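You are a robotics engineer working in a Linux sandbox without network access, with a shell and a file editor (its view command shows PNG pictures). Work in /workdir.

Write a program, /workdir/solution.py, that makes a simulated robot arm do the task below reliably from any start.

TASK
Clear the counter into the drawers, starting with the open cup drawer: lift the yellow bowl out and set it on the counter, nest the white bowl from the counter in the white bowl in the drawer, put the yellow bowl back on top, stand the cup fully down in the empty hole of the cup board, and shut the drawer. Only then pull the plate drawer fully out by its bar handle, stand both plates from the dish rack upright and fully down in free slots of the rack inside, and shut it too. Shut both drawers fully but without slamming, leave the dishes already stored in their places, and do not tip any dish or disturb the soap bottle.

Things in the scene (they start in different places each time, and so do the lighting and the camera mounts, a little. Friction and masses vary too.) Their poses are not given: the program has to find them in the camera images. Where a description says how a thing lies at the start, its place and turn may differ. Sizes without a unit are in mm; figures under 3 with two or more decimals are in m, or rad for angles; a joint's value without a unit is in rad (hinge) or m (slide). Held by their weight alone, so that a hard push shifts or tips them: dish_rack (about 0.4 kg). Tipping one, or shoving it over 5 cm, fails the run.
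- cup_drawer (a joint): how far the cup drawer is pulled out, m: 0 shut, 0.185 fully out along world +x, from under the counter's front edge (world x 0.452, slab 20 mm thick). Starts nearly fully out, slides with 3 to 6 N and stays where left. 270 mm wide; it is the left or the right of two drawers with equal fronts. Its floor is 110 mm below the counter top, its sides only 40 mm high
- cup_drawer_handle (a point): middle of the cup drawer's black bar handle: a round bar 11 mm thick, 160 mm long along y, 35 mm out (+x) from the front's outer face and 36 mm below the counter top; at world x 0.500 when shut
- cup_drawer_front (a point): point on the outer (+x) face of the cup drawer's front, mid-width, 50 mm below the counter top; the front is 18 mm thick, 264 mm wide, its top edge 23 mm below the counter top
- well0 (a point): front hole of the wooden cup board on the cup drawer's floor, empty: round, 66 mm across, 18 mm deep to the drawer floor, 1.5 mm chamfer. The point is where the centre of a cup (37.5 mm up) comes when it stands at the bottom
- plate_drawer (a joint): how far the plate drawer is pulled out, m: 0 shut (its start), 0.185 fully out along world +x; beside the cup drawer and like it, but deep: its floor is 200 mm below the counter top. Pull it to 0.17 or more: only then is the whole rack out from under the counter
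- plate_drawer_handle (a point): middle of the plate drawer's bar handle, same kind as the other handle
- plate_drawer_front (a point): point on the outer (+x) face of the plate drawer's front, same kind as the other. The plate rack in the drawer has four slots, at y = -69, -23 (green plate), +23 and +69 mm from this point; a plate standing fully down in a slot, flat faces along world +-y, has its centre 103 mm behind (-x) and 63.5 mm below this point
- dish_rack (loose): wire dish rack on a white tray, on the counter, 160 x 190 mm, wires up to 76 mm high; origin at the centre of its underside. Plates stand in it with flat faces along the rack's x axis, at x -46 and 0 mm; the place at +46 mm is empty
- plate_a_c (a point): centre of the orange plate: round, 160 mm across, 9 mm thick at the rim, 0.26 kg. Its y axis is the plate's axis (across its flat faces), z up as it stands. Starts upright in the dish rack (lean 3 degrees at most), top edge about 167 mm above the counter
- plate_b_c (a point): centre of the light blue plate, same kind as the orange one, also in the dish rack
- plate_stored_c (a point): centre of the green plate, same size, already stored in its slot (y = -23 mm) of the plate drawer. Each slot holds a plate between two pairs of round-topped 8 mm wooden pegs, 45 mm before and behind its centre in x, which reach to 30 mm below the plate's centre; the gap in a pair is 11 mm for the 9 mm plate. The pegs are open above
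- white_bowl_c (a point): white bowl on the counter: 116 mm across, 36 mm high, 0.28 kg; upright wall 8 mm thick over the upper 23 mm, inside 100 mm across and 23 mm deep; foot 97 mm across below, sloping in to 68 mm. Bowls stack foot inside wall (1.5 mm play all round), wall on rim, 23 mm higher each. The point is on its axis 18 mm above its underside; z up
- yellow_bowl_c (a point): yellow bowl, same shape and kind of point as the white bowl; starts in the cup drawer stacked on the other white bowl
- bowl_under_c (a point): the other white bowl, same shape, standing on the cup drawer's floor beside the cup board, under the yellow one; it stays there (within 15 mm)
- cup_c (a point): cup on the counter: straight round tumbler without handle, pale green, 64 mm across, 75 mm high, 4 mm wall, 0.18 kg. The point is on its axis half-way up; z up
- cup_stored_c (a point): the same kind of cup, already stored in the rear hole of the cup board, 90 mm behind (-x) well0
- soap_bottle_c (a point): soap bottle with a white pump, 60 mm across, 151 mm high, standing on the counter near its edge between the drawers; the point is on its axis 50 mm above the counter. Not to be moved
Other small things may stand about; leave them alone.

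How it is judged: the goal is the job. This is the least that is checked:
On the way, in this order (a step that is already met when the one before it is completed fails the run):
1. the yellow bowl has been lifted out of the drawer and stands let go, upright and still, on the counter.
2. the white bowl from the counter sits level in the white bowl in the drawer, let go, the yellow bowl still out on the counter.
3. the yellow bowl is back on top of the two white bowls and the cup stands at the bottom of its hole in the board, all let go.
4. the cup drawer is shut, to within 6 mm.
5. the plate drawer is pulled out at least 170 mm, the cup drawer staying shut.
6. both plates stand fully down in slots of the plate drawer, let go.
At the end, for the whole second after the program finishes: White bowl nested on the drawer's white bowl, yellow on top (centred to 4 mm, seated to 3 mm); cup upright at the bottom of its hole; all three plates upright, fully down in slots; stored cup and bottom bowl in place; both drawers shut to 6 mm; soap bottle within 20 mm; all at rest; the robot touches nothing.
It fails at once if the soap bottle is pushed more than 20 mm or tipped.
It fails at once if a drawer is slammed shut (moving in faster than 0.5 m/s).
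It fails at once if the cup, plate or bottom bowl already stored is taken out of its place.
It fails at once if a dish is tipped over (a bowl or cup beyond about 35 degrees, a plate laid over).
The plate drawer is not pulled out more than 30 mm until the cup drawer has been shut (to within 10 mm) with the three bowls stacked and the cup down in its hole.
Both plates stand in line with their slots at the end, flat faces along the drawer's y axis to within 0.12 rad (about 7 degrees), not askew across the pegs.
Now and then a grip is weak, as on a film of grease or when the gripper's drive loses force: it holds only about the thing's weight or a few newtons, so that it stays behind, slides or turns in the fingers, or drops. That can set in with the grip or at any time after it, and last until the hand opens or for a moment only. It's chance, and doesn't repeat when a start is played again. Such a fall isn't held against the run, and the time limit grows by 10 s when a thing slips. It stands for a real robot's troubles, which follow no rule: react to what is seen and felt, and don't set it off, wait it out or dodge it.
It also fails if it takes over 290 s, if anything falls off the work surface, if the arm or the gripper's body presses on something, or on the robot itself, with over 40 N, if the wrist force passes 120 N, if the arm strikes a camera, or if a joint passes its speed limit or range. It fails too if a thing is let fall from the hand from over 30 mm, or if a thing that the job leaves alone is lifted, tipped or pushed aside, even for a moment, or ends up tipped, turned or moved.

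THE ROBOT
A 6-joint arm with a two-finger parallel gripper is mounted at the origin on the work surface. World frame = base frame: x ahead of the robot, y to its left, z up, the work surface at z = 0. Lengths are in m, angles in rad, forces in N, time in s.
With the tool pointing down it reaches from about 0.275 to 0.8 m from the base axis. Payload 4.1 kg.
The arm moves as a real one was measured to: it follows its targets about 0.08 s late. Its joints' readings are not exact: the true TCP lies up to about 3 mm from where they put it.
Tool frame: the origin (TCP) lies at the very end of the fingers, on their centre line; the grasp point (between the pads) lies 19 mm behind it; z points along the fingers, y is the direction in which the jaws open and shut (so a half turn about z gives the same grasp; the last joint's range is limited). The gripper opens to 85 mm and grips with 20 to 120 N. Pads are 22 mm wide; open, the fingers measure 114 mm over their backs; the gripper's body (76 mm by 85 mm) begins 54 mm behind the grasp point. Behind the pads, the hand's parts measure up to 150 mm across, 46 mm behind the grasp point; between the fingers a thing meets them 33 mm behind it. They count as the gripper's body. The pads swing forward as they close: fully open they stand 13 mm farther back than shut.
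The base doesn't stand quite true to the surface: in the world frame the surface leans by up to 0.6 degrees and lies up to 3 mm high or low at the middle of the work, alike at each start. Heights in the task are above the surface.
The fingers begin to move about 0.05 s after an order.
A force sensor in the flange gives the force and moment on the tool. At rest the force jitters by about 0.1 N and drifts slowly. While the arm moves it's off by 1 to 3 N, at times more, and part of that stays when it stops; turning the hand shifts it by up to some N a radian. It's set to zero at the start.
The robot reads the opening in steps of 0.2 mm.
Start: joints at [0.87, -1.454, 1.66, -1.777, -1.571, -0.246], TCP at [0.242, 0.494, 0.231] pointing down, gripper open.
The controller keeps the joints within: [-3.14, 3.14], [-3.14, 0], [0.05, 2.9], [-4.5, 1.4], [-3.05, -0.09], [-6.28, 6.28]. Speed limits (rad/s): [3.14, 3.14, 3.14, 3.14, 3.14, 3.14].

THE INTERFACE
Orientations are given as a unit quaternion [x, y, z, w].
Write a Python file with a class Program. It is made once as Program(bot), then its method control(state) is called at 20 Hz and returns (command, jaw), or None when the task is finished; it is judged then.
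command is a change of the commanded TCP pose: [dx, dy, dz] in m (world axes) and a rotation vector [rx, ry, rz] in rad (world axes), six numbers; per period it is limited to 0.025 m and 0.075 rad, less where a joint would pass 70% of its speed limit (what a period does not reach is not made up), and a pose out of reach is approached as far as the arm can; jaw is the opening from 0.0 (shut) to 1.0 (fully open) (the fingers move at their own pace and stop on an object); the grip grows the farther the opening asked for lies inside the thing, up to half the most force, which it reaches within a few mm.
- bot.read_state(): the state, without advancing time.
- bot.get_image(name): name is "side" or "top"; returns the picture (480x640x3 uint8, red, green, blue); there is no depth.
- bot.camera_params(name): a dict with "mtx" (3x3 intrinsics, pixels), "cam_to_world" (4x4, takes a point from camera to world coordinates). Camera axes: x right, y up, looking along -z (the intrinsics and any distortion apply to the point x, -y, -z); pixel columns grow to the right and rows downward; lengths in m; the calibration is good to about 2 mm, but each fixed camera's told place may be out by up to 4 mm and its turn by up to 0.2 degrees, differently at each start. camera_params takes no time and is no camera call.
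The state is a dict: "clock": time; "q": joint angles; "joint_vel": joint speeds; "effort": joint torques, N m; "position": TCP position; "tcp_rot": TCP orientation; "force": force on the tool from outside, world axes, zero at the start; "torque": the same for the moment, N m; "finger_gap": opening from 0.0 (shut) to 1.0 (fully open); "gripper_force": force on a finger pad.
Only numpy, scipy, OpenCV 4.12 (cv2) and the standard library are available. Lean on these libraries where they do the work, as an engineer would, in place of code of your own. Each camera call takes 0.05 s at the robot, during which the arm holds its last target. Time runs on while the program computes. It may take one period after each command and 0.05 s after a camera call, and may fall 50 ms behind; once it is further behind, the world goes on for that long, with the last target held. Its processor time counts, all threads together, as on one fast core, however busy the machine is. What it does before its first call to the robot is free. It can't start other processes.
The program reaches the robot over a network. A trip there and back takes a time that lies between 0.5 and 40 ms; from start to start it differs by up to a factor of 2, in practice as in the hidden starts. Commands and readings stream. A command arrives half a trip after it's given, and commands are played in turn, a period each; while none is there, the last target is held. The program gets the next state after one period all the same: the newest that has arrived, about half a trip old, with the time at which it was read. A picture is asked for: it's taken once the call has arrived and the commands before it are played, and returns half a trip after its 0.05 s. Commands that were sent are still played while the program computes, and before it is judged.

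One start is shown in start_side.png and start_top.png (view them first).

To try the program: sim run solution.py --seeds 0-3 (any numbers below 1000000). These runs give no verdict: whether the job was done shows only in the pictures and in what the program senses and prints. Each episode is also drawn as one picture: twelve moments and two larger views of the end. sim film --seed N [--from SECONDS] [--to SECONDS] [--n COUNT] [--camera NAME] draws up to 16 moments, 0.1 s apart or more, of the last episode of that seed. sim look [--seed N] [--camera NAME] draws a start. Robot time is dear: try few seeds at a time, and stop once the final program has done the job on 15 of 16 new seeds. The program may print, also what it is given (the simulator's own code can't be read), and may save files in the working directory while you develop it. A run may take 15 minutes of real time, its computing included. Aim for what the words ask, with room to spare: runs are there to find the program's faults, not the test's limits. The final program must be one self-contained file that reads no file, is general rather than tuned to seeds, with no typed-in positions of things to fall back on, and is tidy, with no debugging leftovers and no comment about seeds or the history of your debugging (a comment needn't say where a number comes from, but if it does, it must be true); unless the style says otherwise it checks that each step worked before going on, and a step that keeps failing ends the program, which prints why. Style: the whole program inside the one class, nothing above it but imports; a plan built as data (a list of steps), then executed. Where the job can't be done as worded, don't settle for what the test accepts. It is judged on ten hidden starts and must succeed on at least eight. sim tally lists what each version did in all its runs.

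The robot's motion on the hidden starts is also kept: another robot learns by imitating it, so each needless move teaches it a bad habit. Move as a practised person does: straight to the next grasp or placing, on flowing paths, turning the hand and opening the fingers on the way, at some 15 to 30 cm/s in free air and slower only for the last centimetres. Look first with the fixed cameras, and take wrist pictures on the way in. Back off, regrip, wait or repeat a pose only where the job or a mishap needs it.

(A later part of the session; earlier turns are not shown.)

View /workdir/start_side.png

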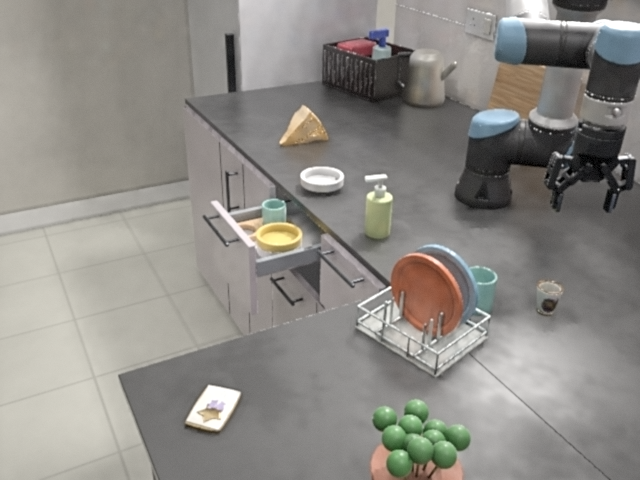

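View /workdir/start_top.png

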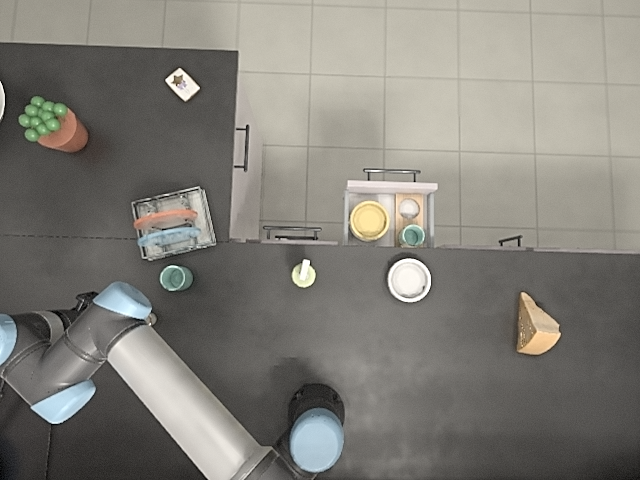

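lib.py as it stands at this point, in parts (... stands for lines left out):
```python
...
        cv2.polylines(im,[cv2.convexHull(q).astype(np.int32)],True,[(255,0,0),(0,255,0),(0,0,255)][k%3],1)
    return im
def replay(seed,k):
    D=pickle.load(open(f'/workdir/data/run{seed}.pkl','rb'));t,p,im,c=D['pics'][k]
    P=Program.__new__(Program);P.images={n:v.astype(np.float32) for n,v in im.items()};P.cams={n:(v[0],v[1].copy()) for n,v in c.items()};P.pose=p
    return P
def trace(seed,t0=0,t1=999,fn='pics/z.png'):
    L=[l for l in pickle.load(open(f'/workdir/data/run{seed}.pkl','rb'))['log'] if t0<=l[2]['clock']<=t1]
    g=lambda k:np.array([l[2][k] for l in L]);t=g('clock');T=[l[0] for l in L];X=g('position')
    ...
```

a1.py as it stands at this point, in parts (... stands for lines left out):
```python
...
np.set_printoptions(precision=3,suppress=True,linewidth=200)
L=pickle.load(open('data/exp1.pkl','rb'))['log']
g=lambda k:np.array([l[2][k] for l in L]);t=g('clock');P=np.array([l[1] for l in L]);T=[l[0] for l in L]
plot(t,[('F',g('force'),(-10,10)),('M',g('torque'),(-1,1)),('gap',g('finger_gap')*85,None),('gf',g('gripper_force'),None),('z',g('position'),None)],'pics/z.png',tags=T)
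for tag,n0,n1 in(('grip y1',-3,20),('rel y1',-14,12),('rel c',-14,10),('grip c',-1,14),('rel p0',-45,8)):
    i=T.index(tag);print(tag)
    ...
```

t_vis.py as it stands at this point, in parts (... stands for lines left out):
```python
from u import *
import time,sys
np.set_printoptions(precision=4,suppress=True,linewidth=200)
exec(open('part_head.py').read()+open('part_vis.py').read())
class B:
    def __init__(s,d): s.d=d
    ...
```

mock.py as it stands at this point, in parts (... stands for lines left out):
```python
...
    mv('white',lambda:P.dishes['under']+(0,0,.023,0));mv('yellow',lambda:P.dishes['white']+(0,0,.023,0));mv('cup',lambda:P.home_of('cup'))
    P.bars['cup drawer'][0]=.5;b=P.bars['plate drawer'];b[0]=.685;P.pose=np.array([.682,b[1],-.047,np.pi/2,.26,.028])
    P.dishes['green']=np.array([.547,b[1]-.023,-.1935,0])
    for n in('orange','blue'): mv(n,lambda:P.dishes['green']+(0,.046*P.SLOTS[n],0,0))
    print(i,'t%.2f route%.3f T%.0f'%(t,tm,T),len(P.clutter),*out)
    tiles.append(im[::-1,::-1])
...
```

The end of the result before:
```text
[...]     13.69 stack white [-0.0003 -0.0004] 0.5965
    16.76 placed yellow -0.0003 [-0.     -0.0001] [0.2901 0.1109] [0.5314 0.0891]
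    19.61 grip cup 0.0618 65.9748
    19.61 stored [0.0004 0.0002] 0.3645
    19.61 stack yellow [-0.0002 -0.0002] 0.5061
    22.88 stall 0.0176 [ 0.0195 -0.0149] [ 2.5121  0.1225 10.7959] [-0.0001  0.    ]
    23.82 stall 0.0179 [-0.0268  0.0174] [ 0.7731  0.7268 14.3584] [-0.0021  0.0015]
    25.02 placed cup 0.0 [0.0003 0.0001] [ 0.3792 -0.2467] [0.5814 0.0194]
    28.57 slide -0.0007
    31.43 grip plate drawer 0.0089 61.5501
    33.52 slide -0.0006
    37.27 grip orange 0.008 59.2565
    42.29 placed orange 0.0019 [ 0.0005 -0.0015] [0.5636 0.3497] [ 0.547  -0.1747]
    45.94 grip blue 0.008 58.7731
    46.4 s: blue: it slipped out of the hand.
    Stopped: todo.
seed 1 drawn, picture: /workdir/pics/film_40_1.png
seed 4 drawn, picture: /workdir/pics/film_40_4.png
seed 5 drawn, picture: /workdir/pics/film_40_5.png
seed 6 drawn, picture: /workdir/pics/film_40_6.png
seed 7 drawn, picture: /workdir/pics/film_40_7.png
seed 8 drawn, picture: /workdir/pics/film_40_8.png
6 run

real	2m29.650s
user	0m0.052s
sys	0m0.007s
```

```bash
cd /workdir; cat > a3.py <<'E'
from lib import *
import sys
def rows(seed,t0,t1):
    for l in pickle.load(open(f'/workdir/data/run{seed}.pkl','rb'))['log']:
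        s=l[2]
        if t0<=s['clock']<=t1: print('%.2f'%s['clock'],(l[1][:3]*1e3).round(1),(s['position']*1e3).round(1),s['force'].round(1),s['torque'].round(3),'%.1f %.1f'%(s['finger_gap']*85,s['gripper_force']))
if __name__=='__main__':
    a=sys.argv[1:]
    for k in range(0,len(a),3): print('seed',a[k]);rows(int(a[k]),float(a[k+1]),float(a[k+2]))
E
python3 a3.py 4 21.05 21.8 6 8.25 8.9 8 45.9 46.6 5 24.3 27.1
python3 - <<'E'
from lib import *
R=[]
for s,X in((4,(.334,.347,.04)),(6,(.39,.41,.02)),(8,(.52,.35,.08))):
    P=replay(s,-1);R.append(np.vstack([draw(P,c,[],X,55,4) for c in('top','side')]))
cv2.imwrite('pics/z.png',np.hstack(R)[...,::-1])
E
```

View /workdir/pics/z.png

```text
seed 4
21.09 [333.9 347.   39. ] [334.2 346.8  44.1] [-1.   3.2 12.7] [-0.166  0.264 -0.036] 62.9 63.8
21.14 [333.9 347.   40.4] [334.2 346.9  44.3] [-0.9  3.   9.2] [-0.101  0.21  -0.033] 62.9 63.3
21.26 [333.9 347.   43. ] [334.2 346.9  44.3] [-0.2  4.4  2.3] [ 0.284 -0.039 -0.022] 62.9 65.1
21.31 [334.  346.9  47.9] [333.9 346.7  44.6] [ 0.5  3.  -1. ] [0.008 0.01  0.065] 62.4 24.9
21.36 [334.  346.8  54.8] [333.6 346.5  46.1] [-0.5  3.9 -2.7] [ 0.131  0.019 -0.036] 62.6 16.2
21.41 [334.3 346.4  63.7] [333.6 346.4  49.6] [ 0.6  3.4 -1.9] [ 0.152 -0.014 -0.032] 62.6 6.6
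21.46 [335.  345.3  74.1] [333.6 346.2  55.1] [ 0.8  3.5 -1.8] [ 0.141 -0.005 -0.035] 62.6 5.2
21.51 [336.5 343.   82.7] [333.8 346.   62.7] [-1.7  4.9 -1.4] [ 0.253  0.048 -0.033] 62.6 3.8
21.56 [338.9 339.3  88.7] [334.3 345.2  71.9] [-1.2  4.7  0.3] [ 0.29   0.055 -0.023] 62.6 1.9
21.61 [338.9 339.3  88.7] [335.5 343.7  81.3] [-0.9  3.   0.5] [ 0.183  0.058 -0.031] 57.4 0.0
21.66 [338.9 339.3  88.7] [337.4 341.   89. ] [1.2 2.8 2.2] [-0.044 -0.071 -0.019] 50.0 0.0
21.71 [338.9 339.3  88.7] [338.8 339.3  92.8] [0.8 2.6 2. ] [ 0.016 -0.073 -0.034] 50.9 0.0
21.76 [338.9 339.3  88.7] [338.9 338.7  93.6] [-0.1  2.7  0.5] [ 0.048 -0.002 -0.03 ] 57.9 0.0
seed 6
8.27 [392.5 352.5  19. ] [392.6 352.4  24. ] [ 1.9 -2.7  1.1] [-0.021 -0.081  0.112] 6.7 55.8
8.32 [392.5 352.5  20.4] [392.6 352.4  24. ] [ 2.2 -2.5  1.4] [-0.013 -0.164  0.091] 6.7 55.7
8.43 [392.5 352.5  22.9] [392.5 352.4  24. ] [ 2.2 -2.2 -0. ] [ 0.048 -0.095  0.104] 6.7 59.3
8.48 [392.5 352.4  27.9] [392.3 352.3  24.6] [ 1.7 -2.3 -1.8] [-0.006 -0.054  0.091] 7.4 31.2
8.53 [392.5 352.1  34.7] [392.2 352.1  26.2] [ 1.7 -2.7 -2.1] [-0.137 -0.111  0.087] 8.1 15.9
8.58 [392.6 351.5  43.6] [392.2 352.   29.7] [ 1.9 -2.5 -1.7] [-0.113 -0.102  0.084] 8.1 13.3
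8.63 [392.8 349.7  54.1] [392.2 351.8  35.2] [ 1.6 -2.4 -2.3] [ 0.077 -0.097  0.091] 8.1 8.3
8.68 [393.2 346.1  63.5] [392.2 351.3  42.7] [ 1.6 -2.3 -0.1] [-0.02  -0.056  0.111] 6.5 0.0
8.73 [393.1 346.1  64.9] [392.4 350.1  52.1] [ 1.4 -1.8  0.5] [ 0.005 -0.02   0.107] 0.4 0.0
8.78 [393.1 346.1  67.3] [392.8 347.8  61.7] [ 2.  -3.2  3. ] [-0.208 -0.032  0.103] 0.0 0.0
8.83 [393.1 346.1  72. ] [393.4 346.3  67.9] [ 2.2 -3.2  1.9] [-0.156 -0.077  0.105] 0.0 0.0
8.88 [393.  346.1  78.6] [393.3 345.7  70.9] [ 1.5 -3.  -0.4] [-0.125 -0.054  0.12 ] 0.0 0.0
seed 8
45.94 [517.6 354.1 138.4] [517.4 352.9 142.3] [3.5 7.3 1.3] [-0.063 -0.01   0.038] 8.0 58.8
46.06 [517.6 354.1 141. ] [517.3 352.9 142.3] [3.3 7.6 0.5] [-0.006  0.142  0.005] 8.0 58.9
46.11 [517.6 354.1 146. ] [517.1 352.8 142.7] [ 3.9  7.8 -3. ] [-0.005  0.031  0.048] 8.5 30.5
46.16 [517.6 354.1 153. ] [517.1 352.7 144.4] [ 4.4  7.8 -2.9] [-0.01  -0.02   0.046] 8.7 17.9
46.21 [517.6 354.1 162. ] [517.  352.7 147.9] [ 4.3  7.8 -3.4] [-0.035 -0.025  0.043] 8.7 15.6
46.26 [517.6 354.1 172.9] [517.1 352.6 153.5] [ 4.3  7.6 -2.4] [-0.023 -0.024  0.05 ] 8.7 12.9
46.31 [517.6 353.9 185.9] [517.  352.6 161.1] [ 3.2  7.4 -2.9] [-0.018  0.003  0.041] 8.7 10.0
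46.36 [517.7 353.2 198.5] [517.1 352.5 170.8] [ 3.9  7.6 -1.3] [-0.009  0.008  0.051] 8.5 8.3
46.41 [517.7 353.2 199.9] [517.1 352.3 182.5] [ 4.7  7.9 -0.5] [0.017 0.001 0.043] 1.7 0.0
46.46 [517.6 353.2 202.3] [517.3 351.9 194.9] [4.  6.8 1.4] [-0.04   0.021  0.046] 0.0 0.0
46.51 [517.6 353.3 207.1] [517.8 351.8 203.2] [4.5 8.2 2.8] [-0.012 -0.017  0.053] 0.0 0.0
46.56 [517.5 353.3 213.7] [517.5 351.6 206.5] [3.7 8.4 0.6] [-0.014  0.011  0.049] 0.0 0.0
seed 5
24.30 [583.1  12.3 -54.9] [583.3  12.8 -51.3] [-1.6 -0.4 23.9] [ 0.354  0.49  -0.032] 61.8 68.1
24.35 [583.1  12.3 -54.4] [584.7  12.6 -51.8] [ 0.5  0.1 34.1] [ 0.809 -0.338 -0.082] 61.8 69.2
24.40 [583.1  12.3 -54.3] [585.1  12.6 -51.5] [ 5.1 -0.  14.7] [ 0.288 -1.349 -0.084] 61.8 67.1
24.45 [583.1  12.3 -54.4] [584.5  12.6 -51.2] [ 3.9 -0.4  8.6] [ 0.097 -0.842 -0.079] 61.8 66.5
24.50 [583.1  12.3 -54.4] [584.2  12.6 -51.2] [ 3.5 -0.7  7.5] [ 0.058 -0.793 -0.079] 61.8 66.3
24.55 [583.1  12.3 -53.9] [584.1  12.6 -51.2] [ 3.9 -0.9  8. ] [ 0.033 -0.847 -0.083] 61.8 66.3
24.60 [583.1  12.3 -52.5] [584.1  12.6 -51.2] [ 3.6 -0.9  8.3] [ 0.04  -0.834 -0.074] 61.8 66.4
24.65 [583.1  12.3 -52. ] [584.   12.6 -51.1] [ 3.9 -0.7  4.3] [ 0.02  -0.68  -0.077] 61.8 66.0
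24.70 [583.1  12.3 -52. ] [583.4  12.7 -50.7] [ 2.  -0.7 -2. ] [-0.061 -0.079 -0.063] 61.8 65.5
24.75 [583.1  12.3 -52. ] [583.1  12.7 -50.2] [ 2.4 -0.8 -1.7] [-0.076 -0.139 -0.065] 61.8 65.5
24.80 [583.1  12.3 -52. ] [583.1  12.7 -49.8] [ 2.7 -0.8 -1.7] [-0.072 -0.176 -0.083] 61.8 65.5
24.85 [583.1  12.3 -52. ] [583.1  12.7 -49.8] [ 3.1 -1.1 -1.9] [-0.085 -0.182 -0.073] 61.8 65.5
24.90 [583.1  12.3 -52. ] [583.1  12.7 -49.8] [ 2.9 -1.  -1.7] [-0.081 -0.185 -0.072] 61.8 65.5
24.95 [583.1  12.3 -52. ] [583.1  12.8 -49.8] [ 2.9 -0.7 -1.9] [-0.084 -0.179 -0.073] 61.8 65.5
25.00 [582.5  12.1 -52. ] [583.1  12.8 -49.8] [ 2.7 -0.9 -2.1] [-0.084 -0.177 -0.069] 61.8 65.5
25.05 [581.2  11.8 -52. ] [583.1  12.7 -49.8] [ 3.  -0.4 -2. ] [-0.079 -0.207 -0.079] 61.8 65.5
25.10 [580.6  11.7 -52. ] [582.8  12.7 -49.8] [ 3.3 -1.1 -1.9] [-0.078 -0.255 -0.077] 61.8 65.5
25.15 [580.6  11.7 -54. ] [581.9  12.5 -49.8] [ 2.7 -1.5 -1.9] [-0.1   -0.159 -0.06 ] 61.8 65.5
25.20 [580.6  11.7 -56. ] [581.1  12.3 -49.9] [ 2.8 -1.1 -1.3] [-0.093 -0.129 -0.079] 61.8 65.5
25.25 [580.6  11.7 -58. ] [580.9  12.2 -50.7] [ 2.4 -1.3 -1.2] [-0.099 -0.147 -0.055] 61.8 65.5
25.30 [580.6  11.7 -55.2] [581.5  12.2 -51.7] [ 0.9  1.7 27. ] [ 0.934  1.22  -0.162] 61.8 68.7
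25.35 [580.6  11.7 -54.8] [582.4  12.  -52.5] [ 7.2 -0.8 29.2] [-0.191 -0.493 -0.013] 61.8 68.1
25.40 [580.6  11.7 -54.7] [582.3  11.9 -52.3] [ 4.1 -1.8 13.4] [-0.323 -0.277  0.01 ] 61.8 66.5
25.45 [580.6  11.7 -54.8] [581.8  11.9 -51.9] [ 5.6 -1.7  3.8] [-0.386 -0.943 -0.06 ] 61.8 65.3
25.50 [580.6  11.7 -55. ] [581.5  11.9 -51.9] [ 4.8 -2.2  3.1] [-0.423 -0.727 -0.058] 61.8 65.2
25.55 [580.6  11.7 -54.5] [581.4  11.9 -51.9] [ 4.5 -2.1  4.9] [-0.407 -0.653 -0.056] 61.8 65.1
25.60 [580.6  11.7 -53.2] [581.4  11.9 -52. ] [ 4.7 -2.1  6.1] [-0.361 -0.624 -0.049] 61.8 65.2
25.65 [580.6  11.7 -52.7] [581.3  11.9 -51.9] [ 5.  -2.1  1.6] [-0.48  -0.767 -0.048] 61.8 65.2
25.70 [580.6  11.7 -52.7] [581.   12.  -51.4] [ 2.  -0.6 -1.3] [-0.064  0.016 -0.073] 61.8 65.6
25.75 [580.6  11.7 -52.7] [580.7  12.1 -50.9] [ 2.2 -0.5 -1.4] [-0.052 -0.127 -0.069] 61.8 65.6
25.80 [580.6  11.7 -52.7] [580.7  12.2 -50.6] [ 2.4 -1.1 -1.7] [-0.077 -0.143 -0.057] 61.8 65.6
25.85 [580.6  11.7 -52.7] [580.7  12.2 -50.5] [ 2.5 -1.1 -1.6] [-0.064 -0.146 -0.063] 61.8 65.6
25.90 [580.6  11.7 -52.7] [580.6  12.2 -50.5] [ 2.2 -1.  -1.7] [-0.06  -0.148 -0.061] 61.8 65.6
25.95 [580.6  11.7 -52.7] [580.6  12.2 -50.5] [ 2.3 -1.1 -1.7] [-0.073 -0.149 -0.065] 61.8 65.6
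26.00 [581.2  11.7 -52.7] [580.6  12.2 -50.6] [ 2.3 -0.9 -1.7] [-0.075 -0.159 -0.065] 61.8 65.6
26.05 [582.6  11.8 -52.7] [580.6  12.2 -50.6] [ 2.2 -1.  -1.7] [-0.075 -0.127 -0.064] 61.8 65.6
26.10 [583.1  11.8 -52.7] [580.9  12.3 -50.6] [ 2.  -1.  -1.5] [-0.081 -0.084 -0.06 ] 61.8 65.6
26.15 [583.1  11.8 -54.7] [581.7  12.3 -50.6] [ 1.9 -0.8 -1.5] [-0.079 -0.158 -0.057] 61.8 65.6
26.20 [583.1  11.8 -56.7] [582.7  12.3 -50.6] [ 2.5 -0.8 -0.8] [-0.07  -0.17  -0.052] 61.8 65.6
26.25 [583.1  11.8 -58.7] [583.2  12.3 -51.4] [ 2.4 -0.8 -0.8] [-0.076 -0.196 -0.061] 61.8 65.6
26.30 [583.1  11.8 -60.7] [583.2  12.3 -53.2] [ 2.4 -0.6 -1.5] [-0.067 -0.163 -0.063] 61.8 65.6
26.35 [583.1  11.8 -62.7] [583.2  12.4 -55.2] [ 2.6 -0.4 -1.3] [-0.03  -0.155 -0.076] 61.8 65.6
26.40 [583.1  11.8 -64.4] [583.2  12.4 -57.2] [ 2.6 -0.9 -0.9] [-0.033 -0.165 -0.074] 61.8 65.6
26.45 [583.1  11.8 -65.7] [583.2  12.4 -59.2] [ 3.  -0.9 -2.8] [-0.074 -0.173 -0.073] 61.8 65.6
26.50 [583.1  11.8 -66.8] [583.1  12.4 -61.1] [ 3.  -0.4 -1.6] [-0.046 -0.157 -0.075] 61.8 65.6
26.55 [583.1  11.8 -67.6] [583.1  12.4 -62.6] [ 3.1 -0.6 -1.5] [-0.037 -0.168 -0.075] 61.8 65.6
26.60 [583.1  11.8 -68.3] [583.1  12.4 -63.9] [ 2.7 -0.6 -1.6] [-0.044 -0.158 -0.07 ] 61.8 65.6
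26.65 [583.1  11.8 -68.9] [583.1  12.5 -64.9] [ 2.6 -0.6 -1.6] [-0.058 -0.156 -0.068] 61.8 65.6
26.70 [583.1  11.8 -69.5] [583.1  12.5 -65.7] [ 2.5 -0.7 -1.4] [-0.051 -0.156 -0.073] 61.8 65.6
26.75 [583.1  11.8 -70.1] [583.1  12.5 -66.3] [ 2.3 -0.7 -1.1] [-0.038 -0.137 -0.068] 61.8 65.6
26.80 [583.1  11.8 -70.7] [583.1  12.5 -67. ] [ 1.8 -0.7 -1.5] [-0.046 -0.121 -0.059] 61.8 65.6
26.85 [583.1  11.8 -71.3] [583.2  12.5 -67.5] [ 2.5 -0.4 -1.5] [-0.027 -0.133 -0.063] 61.8 65.6
26.90 [583.1  11.8 -70.7] [583.2  12.5 -68.1] [ 1.1 -0.2  4.7] [ 0.015  0.093 -0.067] 61.8 66.0
26.95 [583.1  11.8 -70.7] [583.5  12.4 -68.3] [ 0.5 -0.3 10.4] [ 0.03   0.191 -0.061] 61.8 66.6
27.00 [583.1  11.8 -70.7] [583.4  12.4 -68.4] [ 2.6 -0.8  0.2] [-0.058 -0.135 -0.074] 65.4 0.0
27.05 [583.1  11.8 -70.7] [583.3  12.5 -68.4] [ 2.9 -0.9 -0.1] [-0.066 -0.157 -0.076] 72.2 0.0
27.10 [583.5  11.9 -69.3] [583.3  12.5 -68.4] [ 2.6 -1.1  0.2] [-0.061 -0.166 -0.076] 78.9 0.0
```

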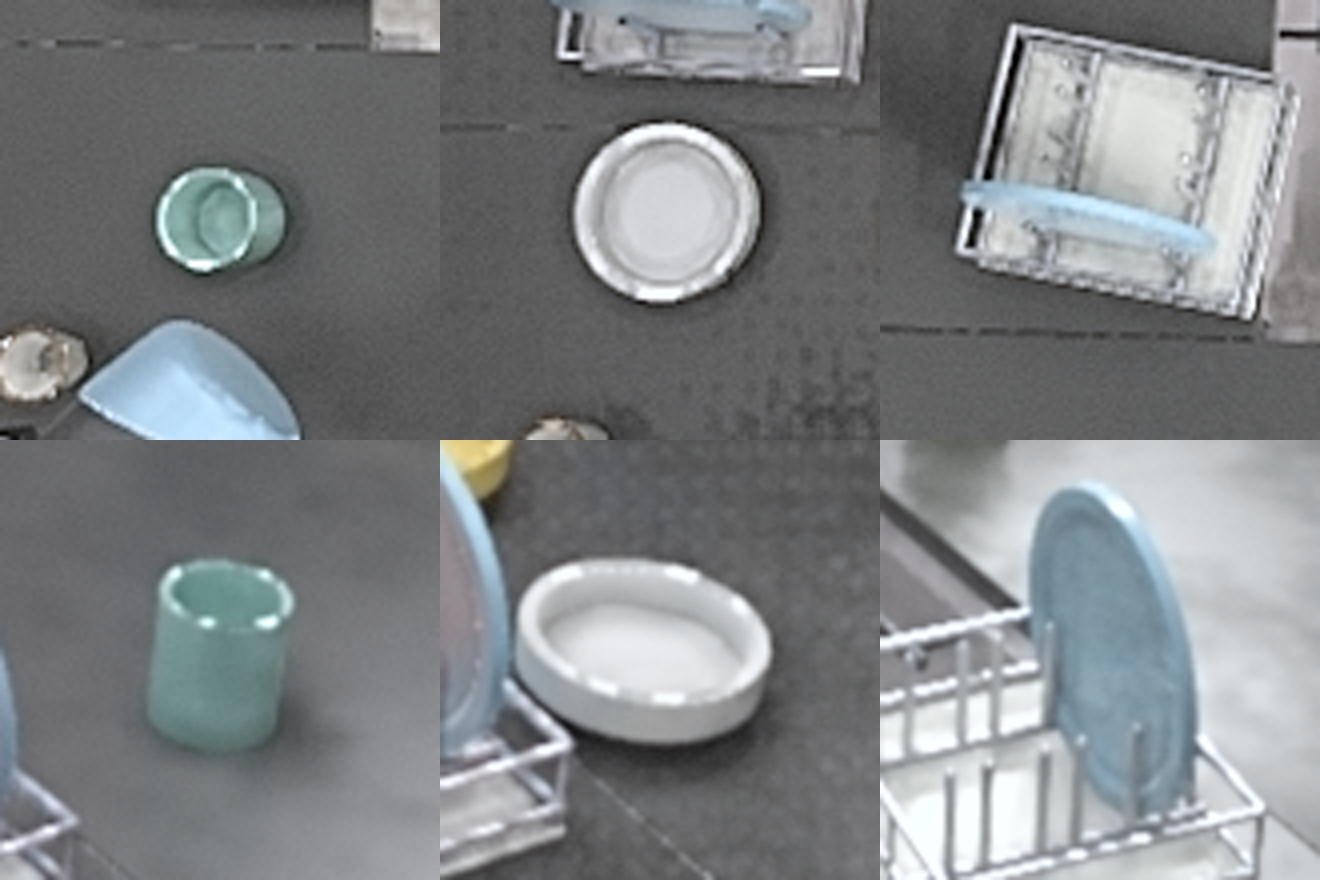

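```bash
cd /workdir; python3 - <<'E'
from ed import *
f='part_plan.py'
between(f,'    def execute','    def set_aside','''    def execute(self):
        """Work through the plan; after a mishap, go back to the step concerned and see what it still needs."""
        todo, done, mishaps = list(self.PLAN), [], Counter()
        try:
            self.survey()
            while todo:
                try:
                    yield from getattr(self, todo[0][0])(todo[0][1])
                    done.append(todo.pop(0))
                except self.Mishap as mishap:
                    name, why = mishap.args
                    print(f"{self.state['clock']:.1f} s, {name}: {why}.")
                    while todo[0][1] != name:
                        todo.insert(0, done.pop())
                    mishaps[todo[0]] += 1
                    if mishaps[todo[0]] >= self.TRIES:
                        raise self.Failure(f"{' '.join(todo[0])} keeps failing: {why}")
                    yield from self.look_again(name)
                    todo[:1] = self.steps_left(*todo[0])
        except self.Failure as why:
            print(f"Stopped: {why}.")
            return
        print("Done.")

''')
sub(f,'''            return self.dishes["green"] + (0, self.SLOTS[name] * self.SLOT_PITCH, 0, 0)
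''','''            slots = [self.dishes["green"] + (0, slot * self.SLOT_PITCH, 0, 0) for slot in self.FREE_SLOTS]
            other = next(self.dishes[plate] for plate in self.PLATES if plate != name)
            return next(slot for slot in slots if np.linalg.norm((slot - other)[:3]) > 0.7 * self.SLOT_PITCH)
''','for name in self.SLOTS:','for name in self.PLATES:','for name in self.SLOTS), key','for name in self.PLATES), key')
between(f,'    def transfer','    def free_spot','''    def transfer(self, name, place, sink):
        """Take a dish to place(), which is asked once the dish is in hand and the scene seen afresh."""
        kind = self.KINDS[name]
        grip = self.GRIPS[kind]
        grasp = self.choose_grasp(name)
        yield from self.reach(name, self.route(grasp, rise=0.0, drop=grip["depth"] + 0.035), slow_end=grip["depth"])
        if name in self.askew and kind == "bowl":
            yield from self.feel_for_bottom()
        yield from self.grip(name, grip["thickness"])
        self.glance(name)

        target = place()
        goal = self.hand_pose(name, target, 0.0 if kind == "bowl" else self.nearest_yaw(target[3]), 0.0)
        goal[0] += self.CUP_AIM if kind == "cup" and sink else 0.0
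        hover = max(sink + 0.008, 0.018) if self.askew.pop(name, None) is None else 0.035
        yield from self.carry(name, goal + (0, 0, hover, 0, 0, 0))
        high = yield from self.seat(goal, sink)
        moved = self.position - goal[:3]
        self.dishes[name] = target + (*moved[:2], 0, 0)
        yield from self.let_go(grip["thickness"] + 0.018)
        self.note("placed", name, high, moved[:2], grasp[:2], goal[:2])
        if abs(high) > 0.004:
            raise self.Mishap(name, f"it came to rest {high * 1000:+.0f} mm from its depth")
        if kind == "plate":
            self.dishes["green"][1] += moved[1]

    def carry(self, name, hover):
        """Take the gripped dish to hover. If the grip weakens, set it down where that is possible and grip anew."""
        grip = self.GRIPS[self.KINDS[name]]
        origin, rise = self.pose.copy(), grip["sink"] + 0.04

        def weak():
            return self.state["gripper_force"] < self.FIRM and self.resting_place(origin) is not None

        for _ in range(self.TRIES):
            self.held = name
            outcome = yield from self.travel(self.route(hover, rise, drop=0.045), 0.02, self.FEEL_SPEED, weak)
            if outcome == "arrived" or outcome == "bumped" and np.linalg.norm(self.pose[:2] - hover[:2]) < 0.005:
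                return
            if outcome == "bumped":
                rise = 0.07
                continue
            print(f"{self.state['clock']:.1f} s, {name}: the grip is weak.")
            origin = self.resting_place(origin)
            yield from self.put_down(origin)
            yield from self.grip(name, grip["thickness"])
        raise self.Failure(f"the {name} cannot be carried to its place")

    def resting_place(self, origin):
        """A hand pose straight below that stands the held dish where it came from or on free counter, if any."""
        if np.linalg.norm((self.pose - origin)[[0, 1, 3]] * (1, 1, 0.1)) < 0.012:
            return origin
        if self.KINDS[self.held] == "plate":
            return None
        grip = self.GRIPS[self.KINDS[self.held]]
        pose = self.pose.copy()
        pose[2] = grip["height"] - grip["depth"]
        offsets, radii = self.hand_discs(pose[None], self.held)
        discs, obstacles = pose[:3] + offsets[0], self.obstacles()
        near = self.distances(discs, obstacles) - radii[:, None] < 0.015
        blocked = (near & (obstacles[:, 5] > discs[:, 2:] + 0.001)).any()
        return pose if not blocked and discs[-1, 0] < self.EDGE_X - 0.04 else None

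    def put_down(self, pose):
        """Stand the dish at pose, however far it has slid, and bring the opened fingers round it again."""
        grip = self.GRIPS[self.KINDS[self.held]]
        self.pose[2] = min(self.pose[2], self.position[2] + 0.003)
        above = pose + (0, 0, np.clip(self.pose[2] - pose[2], 0, grip["depth"]), 0, 0, 0)
        yield from self.travel([above], 0.0, self.FEEL_SPEED)
        free = self.wrench(3)[2]
        while self.pose[2] > pose[2] and self.wrench(1)[2] - free < 4:
            self.check_hold()
            self.pose = self.shifted(dz=-min(self.FEEL_SPEED * self.DT, self.pose[2] - pose[2]))
            yield
        name = self.held
        yield from self.let_go(grip["opening"])
        yield from self.reach(name, [np.append(pose[:5], self.pose[5])], slow_end=grip["depth"])

    def feel_for_bottom(self):
        """Go down slowly until the inner finger touches the bottom of a bowl, then lift clear of it."""
        yield from self.wait(0.2)
        free = self.wrench(3)[2]
        while self.wrench(1)[2] - free < 2.5 and self.pose[2] > self.LOWEST:
            self.pose = self.shifted(dz=-self.TOUCH_SPEED * self.DT)
            yield
        self.pose = self.shifted(dz=self.position[2] - self.pose[2] + 0.004)
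        yield from self.wait(0.15)

    def hand_pose(self, name, dish, yaw, gap):
        """Where the hand is when it holds a dish that stands at (x, y, level)."""
        kind = self.KINDS[name]
        grip = self.GRIPS[kind]
        xy = dish[:2] - (self.BOWL_WALL_R * self.jaw_axis(yaw) if kind == "bowl" else 0)
        return np.array([*xy, dish[2] + grip["height"] - grip["depth"], yaw, 0.0, gap])

    def choose_grasp(self, name):
        """The grasp with room for the hand that needs the least turning; a bowl askew is taken by its high side."""
        dish, kind = self.dishes[name], self.KINDS[name]
        opening = self.GRIPS[kind]["opening"]
        if kind == "plate":
            return self.hand_pose(name, dish, self.nearest_yaw(dish[3]), opening)
        yaws = np.arange(-12, 13) * np.pi / 12
        poses = np.array([self.hand_pose(name, dish, yaw, opening) for yaw in yaws])
        merit = np.minimum(self.room(poses, self.obstacles(but=name)), 0.008) - 0.003 * np.abs(yaws)
        if name in self.askew and kind == "bowl":
            deep = poses - (0, 0, 0.03, 0, 0, 0)
            obstacles = self.obstacles(but=name, and_not=("under", "white"))
            merit = (np.minimum(self.room(deep, obstacles), 0.006) - 0.0005 * np.abs(yaws)
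                     - 0.004 * self.askew[name] @ self.jaw_axis(yaws))
        return poses[np.argmax(merit)]

''')
sub(f,'''        white = self.dishes["white"][:2]
        room = np.minimum(room, np.linalg.norm(spots - white + (0, 0.07), axis=1) - self.BOWL_R - 0.03)
''','''        other = self.dishes["yellow" if name == "white" else "white"][:2]
        room = np.minimum(room, np.linalg.norm(spots - other + (0, 0.07), axis=1) - self.BOWL_R - 0.03)
''','np.linalg.norm(spots - white, axis=1)','np.linalg.norm(spots - other, axis=1)',
'"""A clear place on the counter for a bowl, handy for the drawer and for the white bowl."""','"""A clear place on the counter, handy for the drawer, that leaves room to grasp the other bowl."""',
'"there is no room on the counter for the bowl"','f"there is no room on the counter for the {name}"',
'np.append(spot, 0), 0.0, 0.034) for spot in spots])','np.append(spot, 0), 0.0, opening) for spot in spots])',
'        obstacles = self.obstacles(but=name)\n        hands','        obstacles, opening = self.obstacles(but=name), self.GRIPS[self.KINDS[name]]["opening"]\n        hands',
'''            if self.gap > gap - 0.008:
                break''','''            if self.gap > gap - 0.008:
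                break''',
'''            yield from self.follow([self.shifted(*step)])
''','''            yield from self.follow([self.shifted(*step)])
            yield from self.wait(0.15)
            if np.linalg.norm((self.wrench(1) - free)[3:5]) / lever > 2.5:
                # Held from the side: it is in its place already, and has slid in the fingers.
                yield from self.follow([self.shifted(*np.negative(step))])
                return high
''','''            else:
                dz = -self.DT * np.clip(4 * (self.pose[2] - level), self.TOUCH_SPEED, self.FEEL_SPEED)
''','''            else:
                ahead = self.pose[2] - level
                if self.held == "cup" and ahead > sink - 0.004:
                    ahead -= sink
                dz = -self.DT * np.clip(4 * ahead, self.TOUCH_SPEED, self.FEEL_SPEED)
''','''dz = np.clip(0.00002 * (force[2] - 12), -0.0003, 0.0006) + max(lead - 0.0015, 0)''','''dz = np.clip(0.00002 * (force[2] - 10), -0.0003, 0.0004) + max(lead - 0.0012, 0)''',
'step = -0.0025 * caught','step = -0.002 * caught')
between(f,'    def recover','    # ------------------------------------------------------------------ the scene','''    def look_again(self, name):
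        """Free the hand, take the arm out of the view and find the thing anew."""
        if self.gap > 0.003 and self.pose[5] == 0:
            yield from self.let_go(min(self.gap + 0.018, self.OPENING))
        views = [np.array([*xy, 0.23, self.pose[3], 0, self.pose[5]]) for xy in self.OUT_OF_VIEW]
        view = min(views, key=lambda pose: np.linalg.norm(pose[:2] - self.pose[:2]))
        if (yield from self.travel(self.route(view, rise=0.06, drop=0.0))) != "arrived":
            raise self.Failure("the hand's way out is blocked")
        yield from self.wait(0.2)
        self.snap("top", "side")
        if name in self.bars:
            bar = self.bars[name]
            box = (self.BAR_SHUT_X - 0.005, self.BAR_SHUT_X + self.TRAVEL + 0.005, bar[1] - 0.01, bar[1] + 0.01)
            bar[0] = self.sure(f"{name}'s handle", self.find_bar(box), 0.1)[0]
        elif self.KINDS[name] == "plate":
            self.refind_plate(name)
        else:
            self.follow_cup_drawer()
            self.refind_round(name)
        self.note("refound", name, self.dishes.get(name), self.askew, self.bars.get(name))

    def steps_left(self, step, name):
        """What a step still needs, going by the last look."""
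        if name in self.bars:
            end = self.BAR_SHUT_X + (self.TRAVEL if step == "pull" else 0)
            done = abs(self.bars[name][0] - end) < 0.003
        elif name in self.askew:
            return [(step, name)] if step == "set_aside" else [("set_aside", name), ("look_again", name), (step, name)]
        elif step == "set_aside":
            done = self.dishes[name][2] == 0
        elif self.KINDS[name] == "plate":
            _, y, level, yaw = self.dishes[name] - self.dishes["green"]
            off_slot = min(abs(y - slot * self.SLOT_PITCH) for slot in self.FREE_SLOTS)
            done = abs(level) < 0.001 and off_slot < 0.008 and abs(np.sin(yaw)) < 0.07
        else:
            done = abs(self.dishes[name][2] - self.home_of(name)[2]) < 0.001
        return [] if done else [(step, name)]

    def refind_round(self, name):
        """Find a bowl or the cup after a mishap: on the counter, in its place, or askew on something else."""
        kind = self.KINDS[name]
        radius = self.BOWL_R if kind == "bowl" else self.CUP_R
        self.askew.pop(name, None)
        places = [self.home_of(name)]
        if name == "yellow" and self.dishes["white"][2] >= 0:
            places = [self.dishes["under"] + (0, 0, self.BOWL_STEP, 0)]
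        home = places[0]
        twin = self.dishes["stored cup" if kind == "cup" else "yellow" if name == "white" else "white"]
        anywhere = (self.COUNTER[0], self.DRAWERS[1], self.COUNTER[2], self.COUNTER[3])

        def find(level, box):
            return self.find_cup(level, box, twin) if kind == "cup" else self.find_bowl(name, level, box, twin)

        xy, clearness = find(0.0, (*anywhere[:1], self.EDGE_X, *anywhere[2:]))
        others = self.obstacles(but=name)
        beneath = others[(self.distances(xy, others) < radius - 0.004) & (others[:, 5] > 0.001)]
        self.note("counter", xy, clearness, beneath)
        if clearness > 0.33 and xy[0] < self.EDGE_X - 0.01:
            self.dishes[name] = np.array([*xy, 0, 0])
            if len(beneath):
                self.dishes[name][2] = beneath[:, 5].max() + (0.012 if kind == "bowl" else -self.BOWL_STEP)
                self.askew[name] = np.zeros(2)
            return
        xy, clearness = find(home[2], self.DRAWERS)
        self.note("drawer", xy, clearness, home)
        self.sure(f"upright {name} {kind if kind != name else ''}".strip(), (xy, clearness), 0.17)
        off = np.linalg.norm(xy - home[:2])
        if off < (0.004 if kind == "bowl" else 0.003):
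            self.dishes[name] = np.array([*xy, home[2], 0])
            return
        if kind == "bowl":
            level = home[2] + 0.015
        elif np.linalg.norm(xy - self.dishes["yellow"][:2]) < self.BOWL_R:
            level = self.dishes["yellow"][2] + self.BOWL_H - self.BOWL_STEP
        else:
            level = home[2] + self.WELL_DEPTH / 2
        xy, _ = self.find_rim(kind, xy, level, 0.02)
        self.dishes[name] = np.array([*xy, level + (0.025 if kind == "bowl" else 0), 0])
        self.askew[name] = (xy - home[:2]) / np.linalg.norm(xy - home[:2])

    def refind_plate(self, name):
        """Find a plate after a mishap, standing in the dish rack or in the drawer."""
        green = self.dishes["green"] if "green" in self.dishes else None
        plate, seen = self.find_plate(name, self.RACK_PLATE_Z, self.around(self.rack, 0.1))
        self.note("rack", plate, seen)
        z = self.RACK_PLATE_Z
        if seen < 0.45 and green is not None:
            z = self.SLOT_PLATE_Z
            plate, seen = self.find_plate(name, z, self.around(green + (0, self.SLOT_PITCH / 2, 0, 0), 0.12), ("top",))
            self.note("slot", plate, seen)
        self.dishes[name] = self.standing(self.sure(f"upright {name} plate", (plate, seen), 0.4), z)

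''')
sub(f,'''        stored = self.sure("stored cup", self.find_cup(self.CUP_FLOOR, self.DRAWERS), 0.15)
''','''        stored, self.stored_clearness = self.find_cup(self.CUP_FLOOR, self.DRAWERS)
        self.sure("stored cup", (stored, self.stored_clearness), 0.15)
''','if clearness > 0.35:','if clearness > 0.8 * self.stored_clearness:',
'''        elif not self.hand_eye_known:
            self.align_with_hand(gripped)
''','''        elif gripped in self.askew:
            return
        elif self.pose[0] > self.EDGE_X:
            self.align_with_hand(gripped)
''','        elif self.pose[0] < self.EDGE_X:\n','        else:\n','''            if name != "under" and np.linalg.norm(xy - self.dishes[self.BELOW[name]][:2]) > 0.007:
                raise self.Mishap(name, "it sits off centre")
            bowl[:2] = xy
''','''            error = xy[1] - bowl[1]
            bowl[:2] = xy
            if name in self.BELOW:
                if np.linalg.norm(xy - self.dishes[self.BELOW[name]][:2]) > 0.007:
                    raise self.Mishap(name, "it sits off centre")
                self.correct_cameras(error)
''','        if bowl[2] >= 0:\n','        if bowl[2] >= 0 or name == "white" and gripped == "yellow" and self.dishes[gripped][2] < 0:\n' if 0 else '        if bowl[2] >= 0:\n')
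between('part_vis.py','    def align_with_hand',None,'''    def align_with_hand(self, name):
        """A gripped bowl is centred on the jaws, which shows how far the top camera is out along y."""
        centre = self.position[:2] + self.BOWL_WALL_R * self.jaw_axis(self.pose[3])
        xy, clearness = self.find_rim("bowl", centre, self.dishes[name][2], 0.012)
        self.note("handeye", xy - centre, clearness)
        if clearness > 0.1 and abs(self.pose[3]) < 0.3:
            self.correct_cameras((xy - centre) @ self.jaw_axis(self.pose[3]))

    def correct_cameras(self, error):
        """Shift the cameras, and all they saw, back along y by error."""
        cameras = [pose[:3, 3] for _, pose in self.cams.values()]
        for place in (*cameras, *self.dishes.values(), *self.bars.values(), self.soap, self.rack, *self.clutter):
            place[1] -= error
''')
between('part_vis.py','    def blob(','    def ring_scores','''    @staticmethod
    def best_cell(score, xy, z, avoid):
        """The middle of the best-scoring cells, leaving out those about a dish (x, y, level, ...) to avoid."""
        if avoid is not None and (avoid[2] < 0) == (z < 0):
            score = np.where(np.linalg.norm(xy - avoid[:2], axis=-1) < 0.045, score.min(), score)
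        peak = xy.reshape(-1, 2)[score.argmax()]
        return xy[(score >= 0.97 * score.max()) & (np.linalg.norm(xy - peak, axis=-1) < 0.02)].mean(0)

    def blob(self, colour, radius, z, box, avoid=None):
        """Centre of the disc on level z that is fullest of the colour."""
        step = 0.003
        view, xy = self.plan_view(self.mask("top", colour), z, np.add(box, radius * np.array([-1, 1, -1, 1])), step)
        half = round(radius / step)
        disc = cv2.getStructuringElement(cv2.MORPH_ELLIPSE, (2 * half + 1,) * 2)
        score = cv2.filter2D(view, -1, disc / disc.sum()) + 1
        return self.best_cell(score[half:-half, half:-half] - 0.99, xy[half:-half, half:-half], z, avoid)

''')
sub('part_vis.py','score = cv2.filter2D(view, -1, disc / disc.sum()) + 1','score = np.maximum(cv2.filter2D(view, -1, disc / disc.sum()), 0)','half:-half] - 0.99,','half:-half],',
'def find_bowl(self, colour, base, box):','def find_bowl(self, colour, base, box, avoid=None):','''            score, xy = self.ring_scores(((self.BOWL_R, 1),), z, box, 0.003, 5)
            guess = xy.reshape(-1, 2)[score.argmax()]''','''            guess = self.best_cell(*self.ring_scores(((self.BOWL_R, 1),), z, box, 0.003, 5), z, avoid)''','guess, _ = self.blob(colour, self.BOWL_R, z, box)','guess = self.blob(colour, self.BOWL_R, z, box)',
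'def find_cup(self, base, box):','def find_cup(self, base, box, avoid=None):','guess, _ = self.blob("cup", self.CUP_R, base + self.CUP_H / 2, box)','guess = self.blob("cup", self.CUP_R, base + self.CUP_H / 2, box, avoid)','guess, _ = self.blob("soap"','guess = self.blob("soap"')
sub('part_head.py','''    SLOTS = {"orange": 1, "blue": 2}  # pitches from the green plate, along +y
''','''    PLATES = ("orange", "blue")
    FREE_SLOTS = (1, 2, -1)  # pitches from the green plate, along +y
''','''        self.tilts = {}  # name: slope of the rim along x and y, for a dish left askew
        self.soap = self.rack = self.held = None
''','''        self.askew = {}  # name: direction of its high side, for a dish that has come to rest on something else
        self.soap = self.rack = self.held = self.stored_clearness = None
''','        self.hand_eye_known = False\n','','FIRM, BUMP = 25, 12','FIRM, BUMP = 40, 12',
'    SIDE_MARGIN,','''    OUT_OF_VIEW = ((0.22, 0.44), (0.26, -0.38))  # where the arm hides neither the drawers nor the counter by them
    LOWEST = -0.075  # any lower, and the wrist would not clear the soap bottle
    CUP_AIM = 0.0017  # in x, the joint readings are out by this much more over the counter than over the drawer
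    SIDE_MARGIN,''')
between('part_mot.py','    def travel(','    # ---','''    def travel(self, waypoints, slow_end=0.0, end_speed=0.0, stop=None):
        """Move through free air; ends "arrived", "stopped" by stop(), or "bumped" and drawn back a little."""
        past = [self.pose]
        for pose in self.trajectory(waypoints, slow_end, end_speed):
            self.check_hold()
            if stop and stop():
                return "stopped"
            if len(past) > 8 and np.linalg.norm(self.wrenches[-1][:3] - self.wrenches[-4][:3]) > self.BUMP:
                self.note("bump", self.pose, self.wrenches[-1] - self.wrenches[-4])
                for self.pose in past[-3:-8:-2]:
                    yield
                yield from self.wait(0.35)
                return "bumped"
            self.pose = pose
            past.append(pose)
            yield
        return "arrived"

    def reach(self, name, waypoints, slow_end, end_speed=0.0):
        if (yield from self.travel(waypoints, slow_end, end_speed)) != "arrived":
            raise self.Mishap(name, "the hand met something on the way to it")

''')
sub('part_mot.py','def obstacles(self, but=None):','def obstacles(self, but=None, and_not=()):','if name in (but, self.held) or','if name in (but, self.held, *and_not) or',
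'''        path, s, ds = resample(np.vstack([self.pose, *waypoints]))
''','''        path, s, ds = resample(np.vstack([self.pose, *waypoints]))
        if s[-1] < 0.0005:
            return path[-1:]
''')
sub('mock.py',"P.dishes['green']+(0,.046*P.SLOTS[n],0,0)","P.home_of(n)")
E
python3 mock.py 0 24 | cut -c1-150 | head -30
cat > x2.py <<'E'
    def execute(self):
        self.survey()
        yield from self.set_aside('yellow')
        g=self.choose_grasp('cup');yield from self.travel(self.route(g,0,.07),slow_end=.03);yield from self.grip('cup',.064);self.snap('top');self.follow_cup_drawer()
        goal=self.hand_pose('cup',self.home_of('cup'),0,0);print('pick',g[:2],'well',goal[:2])
        yield from self.carry('cup',goal+(.0017,0,.026,0,0,0))
        for dx,dy in ((1.7,0),(.7,0),(2.7,0),(1.7,1),(1.7,-1),(-.3,0),(3.7,0),(1.7,2),(1.7,-2),(1.7,0)):
            yield from self.follow([goal+(dx/1e3,dy/1e3,.021,0,0,0)]);yield from self.wait(.3)
            free=self.wrench(3);p0=self.position
            h=yield from self.lower(goal[2]+.008,.010,free,np.zeros(3),.314) if 0 else self.probe(goal,free)
            print(dx,dy,'high %.1f'%(h*1e3),'side',((self.wrench(2)-free)[[4,3]]/.314*(-1,1)).round(1),'F',(self.wrench(2)-free)[:3].round(1))
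            yield from self.follow([self.shifted(dz=goal[2]+.021-self.pose[2])])
        self.snap('top')
    def probe(self,goal,free):
        while self.pose[2]>goal[2]+.012 and (self.wrench(1)-free)[2]<5:
            self.pose=self.shifted(dz=-.0005);yield
        yield from self.wait(.3)
        return self.position[2]-goal[2]
E
./run.sh 5,2,0 x2.py
```

```text
0 t0.30 route0.018 T30 95 225 [yellow y0.00 r10] 115 107 [white y0.00 r77] 115 96 [yellow y0.00 r43] 115 95 [cup y0.00 r97] 87 195 [orange y1.57 r9] 2
1 t0.29 route0.025 T30 95 224 [yellow y0.00 r8] 76 67 [white y0.00 r36] 77 64 [yellow y0.00 r22] 65 104 [cup y0.00 r145] 90 195 [orange y1.35 r9] 227 
2 t0.29 route0.013 T30 93 225 [yellow y0.00 r9] 78 67 [white y0.00 r136] 66 64 [yellow y0.00 r78] 66 106 [cup y0.00 r32] 134 194 [orange y1.67 r9] 227
3 t0.29 route0.024 T32 99 224 [yellow y0.00 r9] 107 69 [white y0.00 r135] 68 65 [yellow y0.00 r31] 107 103 [cup y0.00 r88] 92 195 [orange y1.63 r9] 22
4 t0.28 route0.011 T30 92 225 [yellow y0.00 r10] 78 67 [white y0.00 r113] 67 64 [yellow y0.00 r73] 67 107 [cup y0.00 r135] 102 194 [orange y1.56 r9] 2
5 t0.29 route0.023 T32 94 224 [yellow y0.00 r8] 115 102 [white y0.00 r70] 68 107 [yellow y0.00 r34] 115 101 [cup y0.00 r92] 89 192 [orange y1.76 r9] 2
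6 t0.29 route0.024 T31 93 224 [yellow y0.00 r12] 76 68 [white y0.00 r67] 116 64 [yellow y0.00 r89] 65 103 [cup y0.00 r96] 92 194 [orange y1.52 r9] 227
7 t0.28 route0.024 T32 8 224 [yellow y0.00 r10] 79 106 [white y0.00 r83] 104 66 [yellow y0.00 r79] 67 104 [cup y0.00 r323] 92 195 [orange y1.58 r9] 22
8 t0.29 route0.025 T30 89 224 [yellow y0.00 r9] 107 67 [white y0.00 r42] 67 65 [yellow y0.00 r25] 107 104 [cup y0.00 r136] 90 195 [orange y1.41 r9] 22
9 t0.29 route0.026 T32 92 224 [yellow y0.00 r7] 79 67 [white y0.00 r40] 76 65 [yellow y0.00 r33] 67 104 [cup y0.00 r100] 92 195 [orange y1.54 r9] 227 
10 t0.29 route0.027 T33 93 224 [yellow y0.00 r11] 106 165 [white y0.00 r113] 68 65 [yellow y0.00 r29] 66 101 [cup y0.00 r20] 91 195 [orange y1.32 r11]
11 t0.30 route0.012 T29 91 225 [yellow y0.00 r12] 76 107 [white y0.00 r88] 116 65 [yellow y0.00 r59] 65 103 [cup y0.00 r110] 88 195 [orange y1.62 r9] 
12 t0.30 route0.018 T30 85 225 [yellow y0.00 r11] 78 102 [white y0.00 r88] 68 64 [yellow y0.00 r29] 67 99 [cup y0.00 r158] 89 194 [orange y1.53 r8] 22
13 t0.29 route0.024 T31 93 224 [yellow y0.00 r11] 78 68 [white y0.00 r46] 76 65 [yellow y0.00 r34] 66 102 [cup y0.00 r168] 91 192 [orange y1.82 r10] 2
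14 t0.29 route0.012 T30 4 225 [yellow y0.00 r9] 76 68 [white y0.00 r199] 67 65 [yellow y0.00 r142] 65 103 [cup y0.00 r118] 107 196 [orange y1.34 r9] 2
15 t0.29 route0.019 T29 90 225 [yellow y0.00 r10] 75 107 [white y0.00 r148] 68 64 [yellow y0.00 r76] 64 101 [cup y0.00 r109] 90 195 [orange y2.16 r9] 
16 t0.29 route0.023 T32 89 224 [yellow y0.00 r9] 78 102 [white y0.00 r124] 68 65 [yellow y0.00 r32] 107 103 [cup y0.00 r100] 91 195 [orange y1.52 r8] 
17 t0.29 route0.012 T30 3 225 [yellow y0.00 r9] 76 68 [white y0.00 r200] 67 65 [yellow y0.00 r108] 65 104 [cup y0.00 r102] 93 195 [orange y1.73 r9] 22
18 t0.28 route0.011 T28 89 225 [yellow y0.00 r8] 75 67 [white y0.00 r121] 76 64 [yellow y0.00 r71] 64 103 [cup y0.00 r82] 107 194 [orange y1.38 r9] 22
19 t0.28 route0.023 T32 80 224 [yellow y0.00 r9] 76 102 [white y0.00 r131] 68 64 [yellow y0.00 r29] 65 104 [cup y0.00 r89] 92 194 [orange y1.58 r8] 22
20 t0.29 route0.023 T31 87 225 [yellow y0.00 r11] 76 68 [white y0.00 r46] 76 64 [yellow y0.00 r48] 65 104 [cup y0.00 r79] 92 193 [orange y1.63 r9] 227
21 t0.28 route0.011 T30 97 225 [yellow y0.00 r11] 82 67 [white y0.00 r134] 66 64 [yellow y0.00 r67] 67 103 [cup y0.00 r68] 107 194 [orange y1.55 r9] 2
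22 t0.27 route0.012 T28 96 225 [yellow y0.00 r8] 76 99 [white y0.00 r45] 68 64 [yellow y0.00 r94] 65 99 [cup y0.00 r131] 90 193 [orange y1.81 r9] 227 
23 t0.28 route0.028 T33 100 225 [yellow y0.00 r10] 78 68 [white y0.00 r73] 77 66 [yellow y0.00 r77] 66 103 [cup y0.00 r25] 90 195 [orange y1.46 r9] 24
seed 5: ran (28.37 s, 0.3 s of it while the program computed)
  peaks (forces smoothed over 0.04 s; joint_speed as a share of its limit): {'wrist_N': 12.74, 'joint_speed': 0.26}
  printed:
    KEY 3228287
    3.67 grip yellow 0.0072 57.823
    3.67 handeye [0.0005 0.0001] 0.2743
    6.94 placed yellow 0.0001 [ 0.0001 -0.0001] [0.5326 0.0845] [0.29  0.066]
    8.94 grip cup 0.0618 64.9934
    8.94 stored [-0.0003  0.0004] 0.4696
    pick [0.3795 0.2043] well [0.5799 0.0122]
    1.7 0 high 11.9 side [-0.1 -0. ] F [-0.5 -0.5  0.5]
    0.7 0 high 11.9 side [-0.  -0.1] F [-0.2  0.3  0.4]
    2.7 0 high 17.7 side [-0.9  0.6] F [-1.3  0.3 11.6]
    1.7 1 high 17.7 side [-1.2  1. ] F [-2.4  0.  12.5]
    1.7 -1 high 11.9 side [-0.  0.] F [ 0.  -0.2  1. ]
    -0.3 0 high 17.5 side [-3.   1.3] F [-2.8  1.  11.1]
    3.7 0 high 17.7 side [-0.9  0.6] F [-1.4  0.6 11.9]
    1.7 2 high 17.8 side [-1.7  1.2] F [-2.  -0.  13.8]
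    1.7 -2 high 11.8 side [-0.2  0.8] F [-0.3  0.4  0.1]
    1.7 0 high 11.9 side [0.  0.1] F [0.3 0.1 0.6]
seed 2: ran (31.62 s, 0.29 s of it while the program computed)
  peaks (forces smoothed over 0.04 s; joint_speed as a share of its limit): {'wrist_N': 12.24, 'joint_speed': 0.31}
  printed:
    KEY 3236206
    4.47 grip yellow 0.0072 57.7778
    4.47 handeye [0.0016 0.    ] 0.3491
    7.13 placed yellow 0.0031 [-0.     -0.0001] [ 0.5349 -0.1987] [ 0.32  -0.159]
    10.58 grip cup 0.0628 64.0383
    10.58 stored [0.     0.0001] 0.513
    pick [0.394  0.3557] well [ 0.5814 -0.2706]
    1.7 0 high 11.8 side [-0.2 -0.3] F [-0.3  0.   0.7]
    0.7 0 high 11.8 side [ 0. -0.] F [-0.3  0.1 -0.2]
    2.7 0 high 17.4 side [-1.2  1.5] F [-2.3  1.5 12.4]
    1.7 1 high 17.5 side [-1.3  1.6] F [-2.3  0.8  9. ]
    1.7 -1 high 11.8 side [-0.  0.] F [ 0.3 -0.6  0.1]
    -0.3 0 high 17.1 side [-0.8  2.3] F [-0.4  2.6 10.2]
    3.7 0 high 17.4 side [-1.3  1.5] F [-2.3  0.8 13.5]
    1.7 2 high 17.6 side [-1.3  1.8] F [-0.9  1.  10.1]
    1.7 -2 high 11.8 side [-0.5  0.7] F [-0.5  1.1  0.2]
    1.7 0 high 11.8 side [ 0. -0.] F [-0.8  0.3  0.5]
seed 0: ran (27.81 s, 0.28 s of it while the program computed)
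  peaks (forces smoothed over 0.04 s; joint_speed as a share of its limit): {'wrist_N': 12.52, 'joint_speed': 0.24}
  printed:
    KEY 3289095
    4.45 grip yellow 0.0067 56.4592
    4.45 handeye [0.0005 0.0012] 0.3062
    7.67 placed yellow 0.0 [-0.     -0.0001] [ 0.5353 -0.1973] [ 0.305 -0.144]
    9.47 grip cup 0.062 63.9858
    9.47 stored [0.0002 0.0004] 0.3467
    pick [ 0.397  -0.1832] well [ 0.5804 -0.2712]
    1.7 0 high 11.8 side [0. 0.] F [0.1 0.1 0.1]
    0.7 0 high 11.8 side [ 0.1 -0. ] F [ 0.3 -0.5 -0.2]
    2.7 0 high 18.1 side [-1.   1.1] F [-1.8  1.5 10.2]
    1.7 1 high 18.0 side [-1.4  1.3] F [-2.   0.3  9.5]
    1.7 -1 high 11.8 side [ 0.1 -0.1] F [ 0.4 -0.8  0.4]
    -0.3 0 high 16.9 side [ 1.1 -0.5] F [ 1.4 -0.9  0. ]
    3.7 0 high 18.2 side [-1.1  1.1] F [-1.7  1.1 10.3]
    1.7 2 high 18.2 side [-1.6  2.1] F [-2.   1.1 11.9]
    1.7 -2 high 18.2 side [-1.2  0.6] F [-1.3  1.1 10.2]
    1.7 0 high 11.8 side [ 0.1 -0. ] F [ 0.4 -0.4  0.7]
seed 0 drawn, picture: /workdir/pics/film_43_0.png
seed 2 drawn, picture: /workdir/pics/film_43_2.png
seed 5 drawn, picture: /workdir/pics/film_43_5.png
3 run
```

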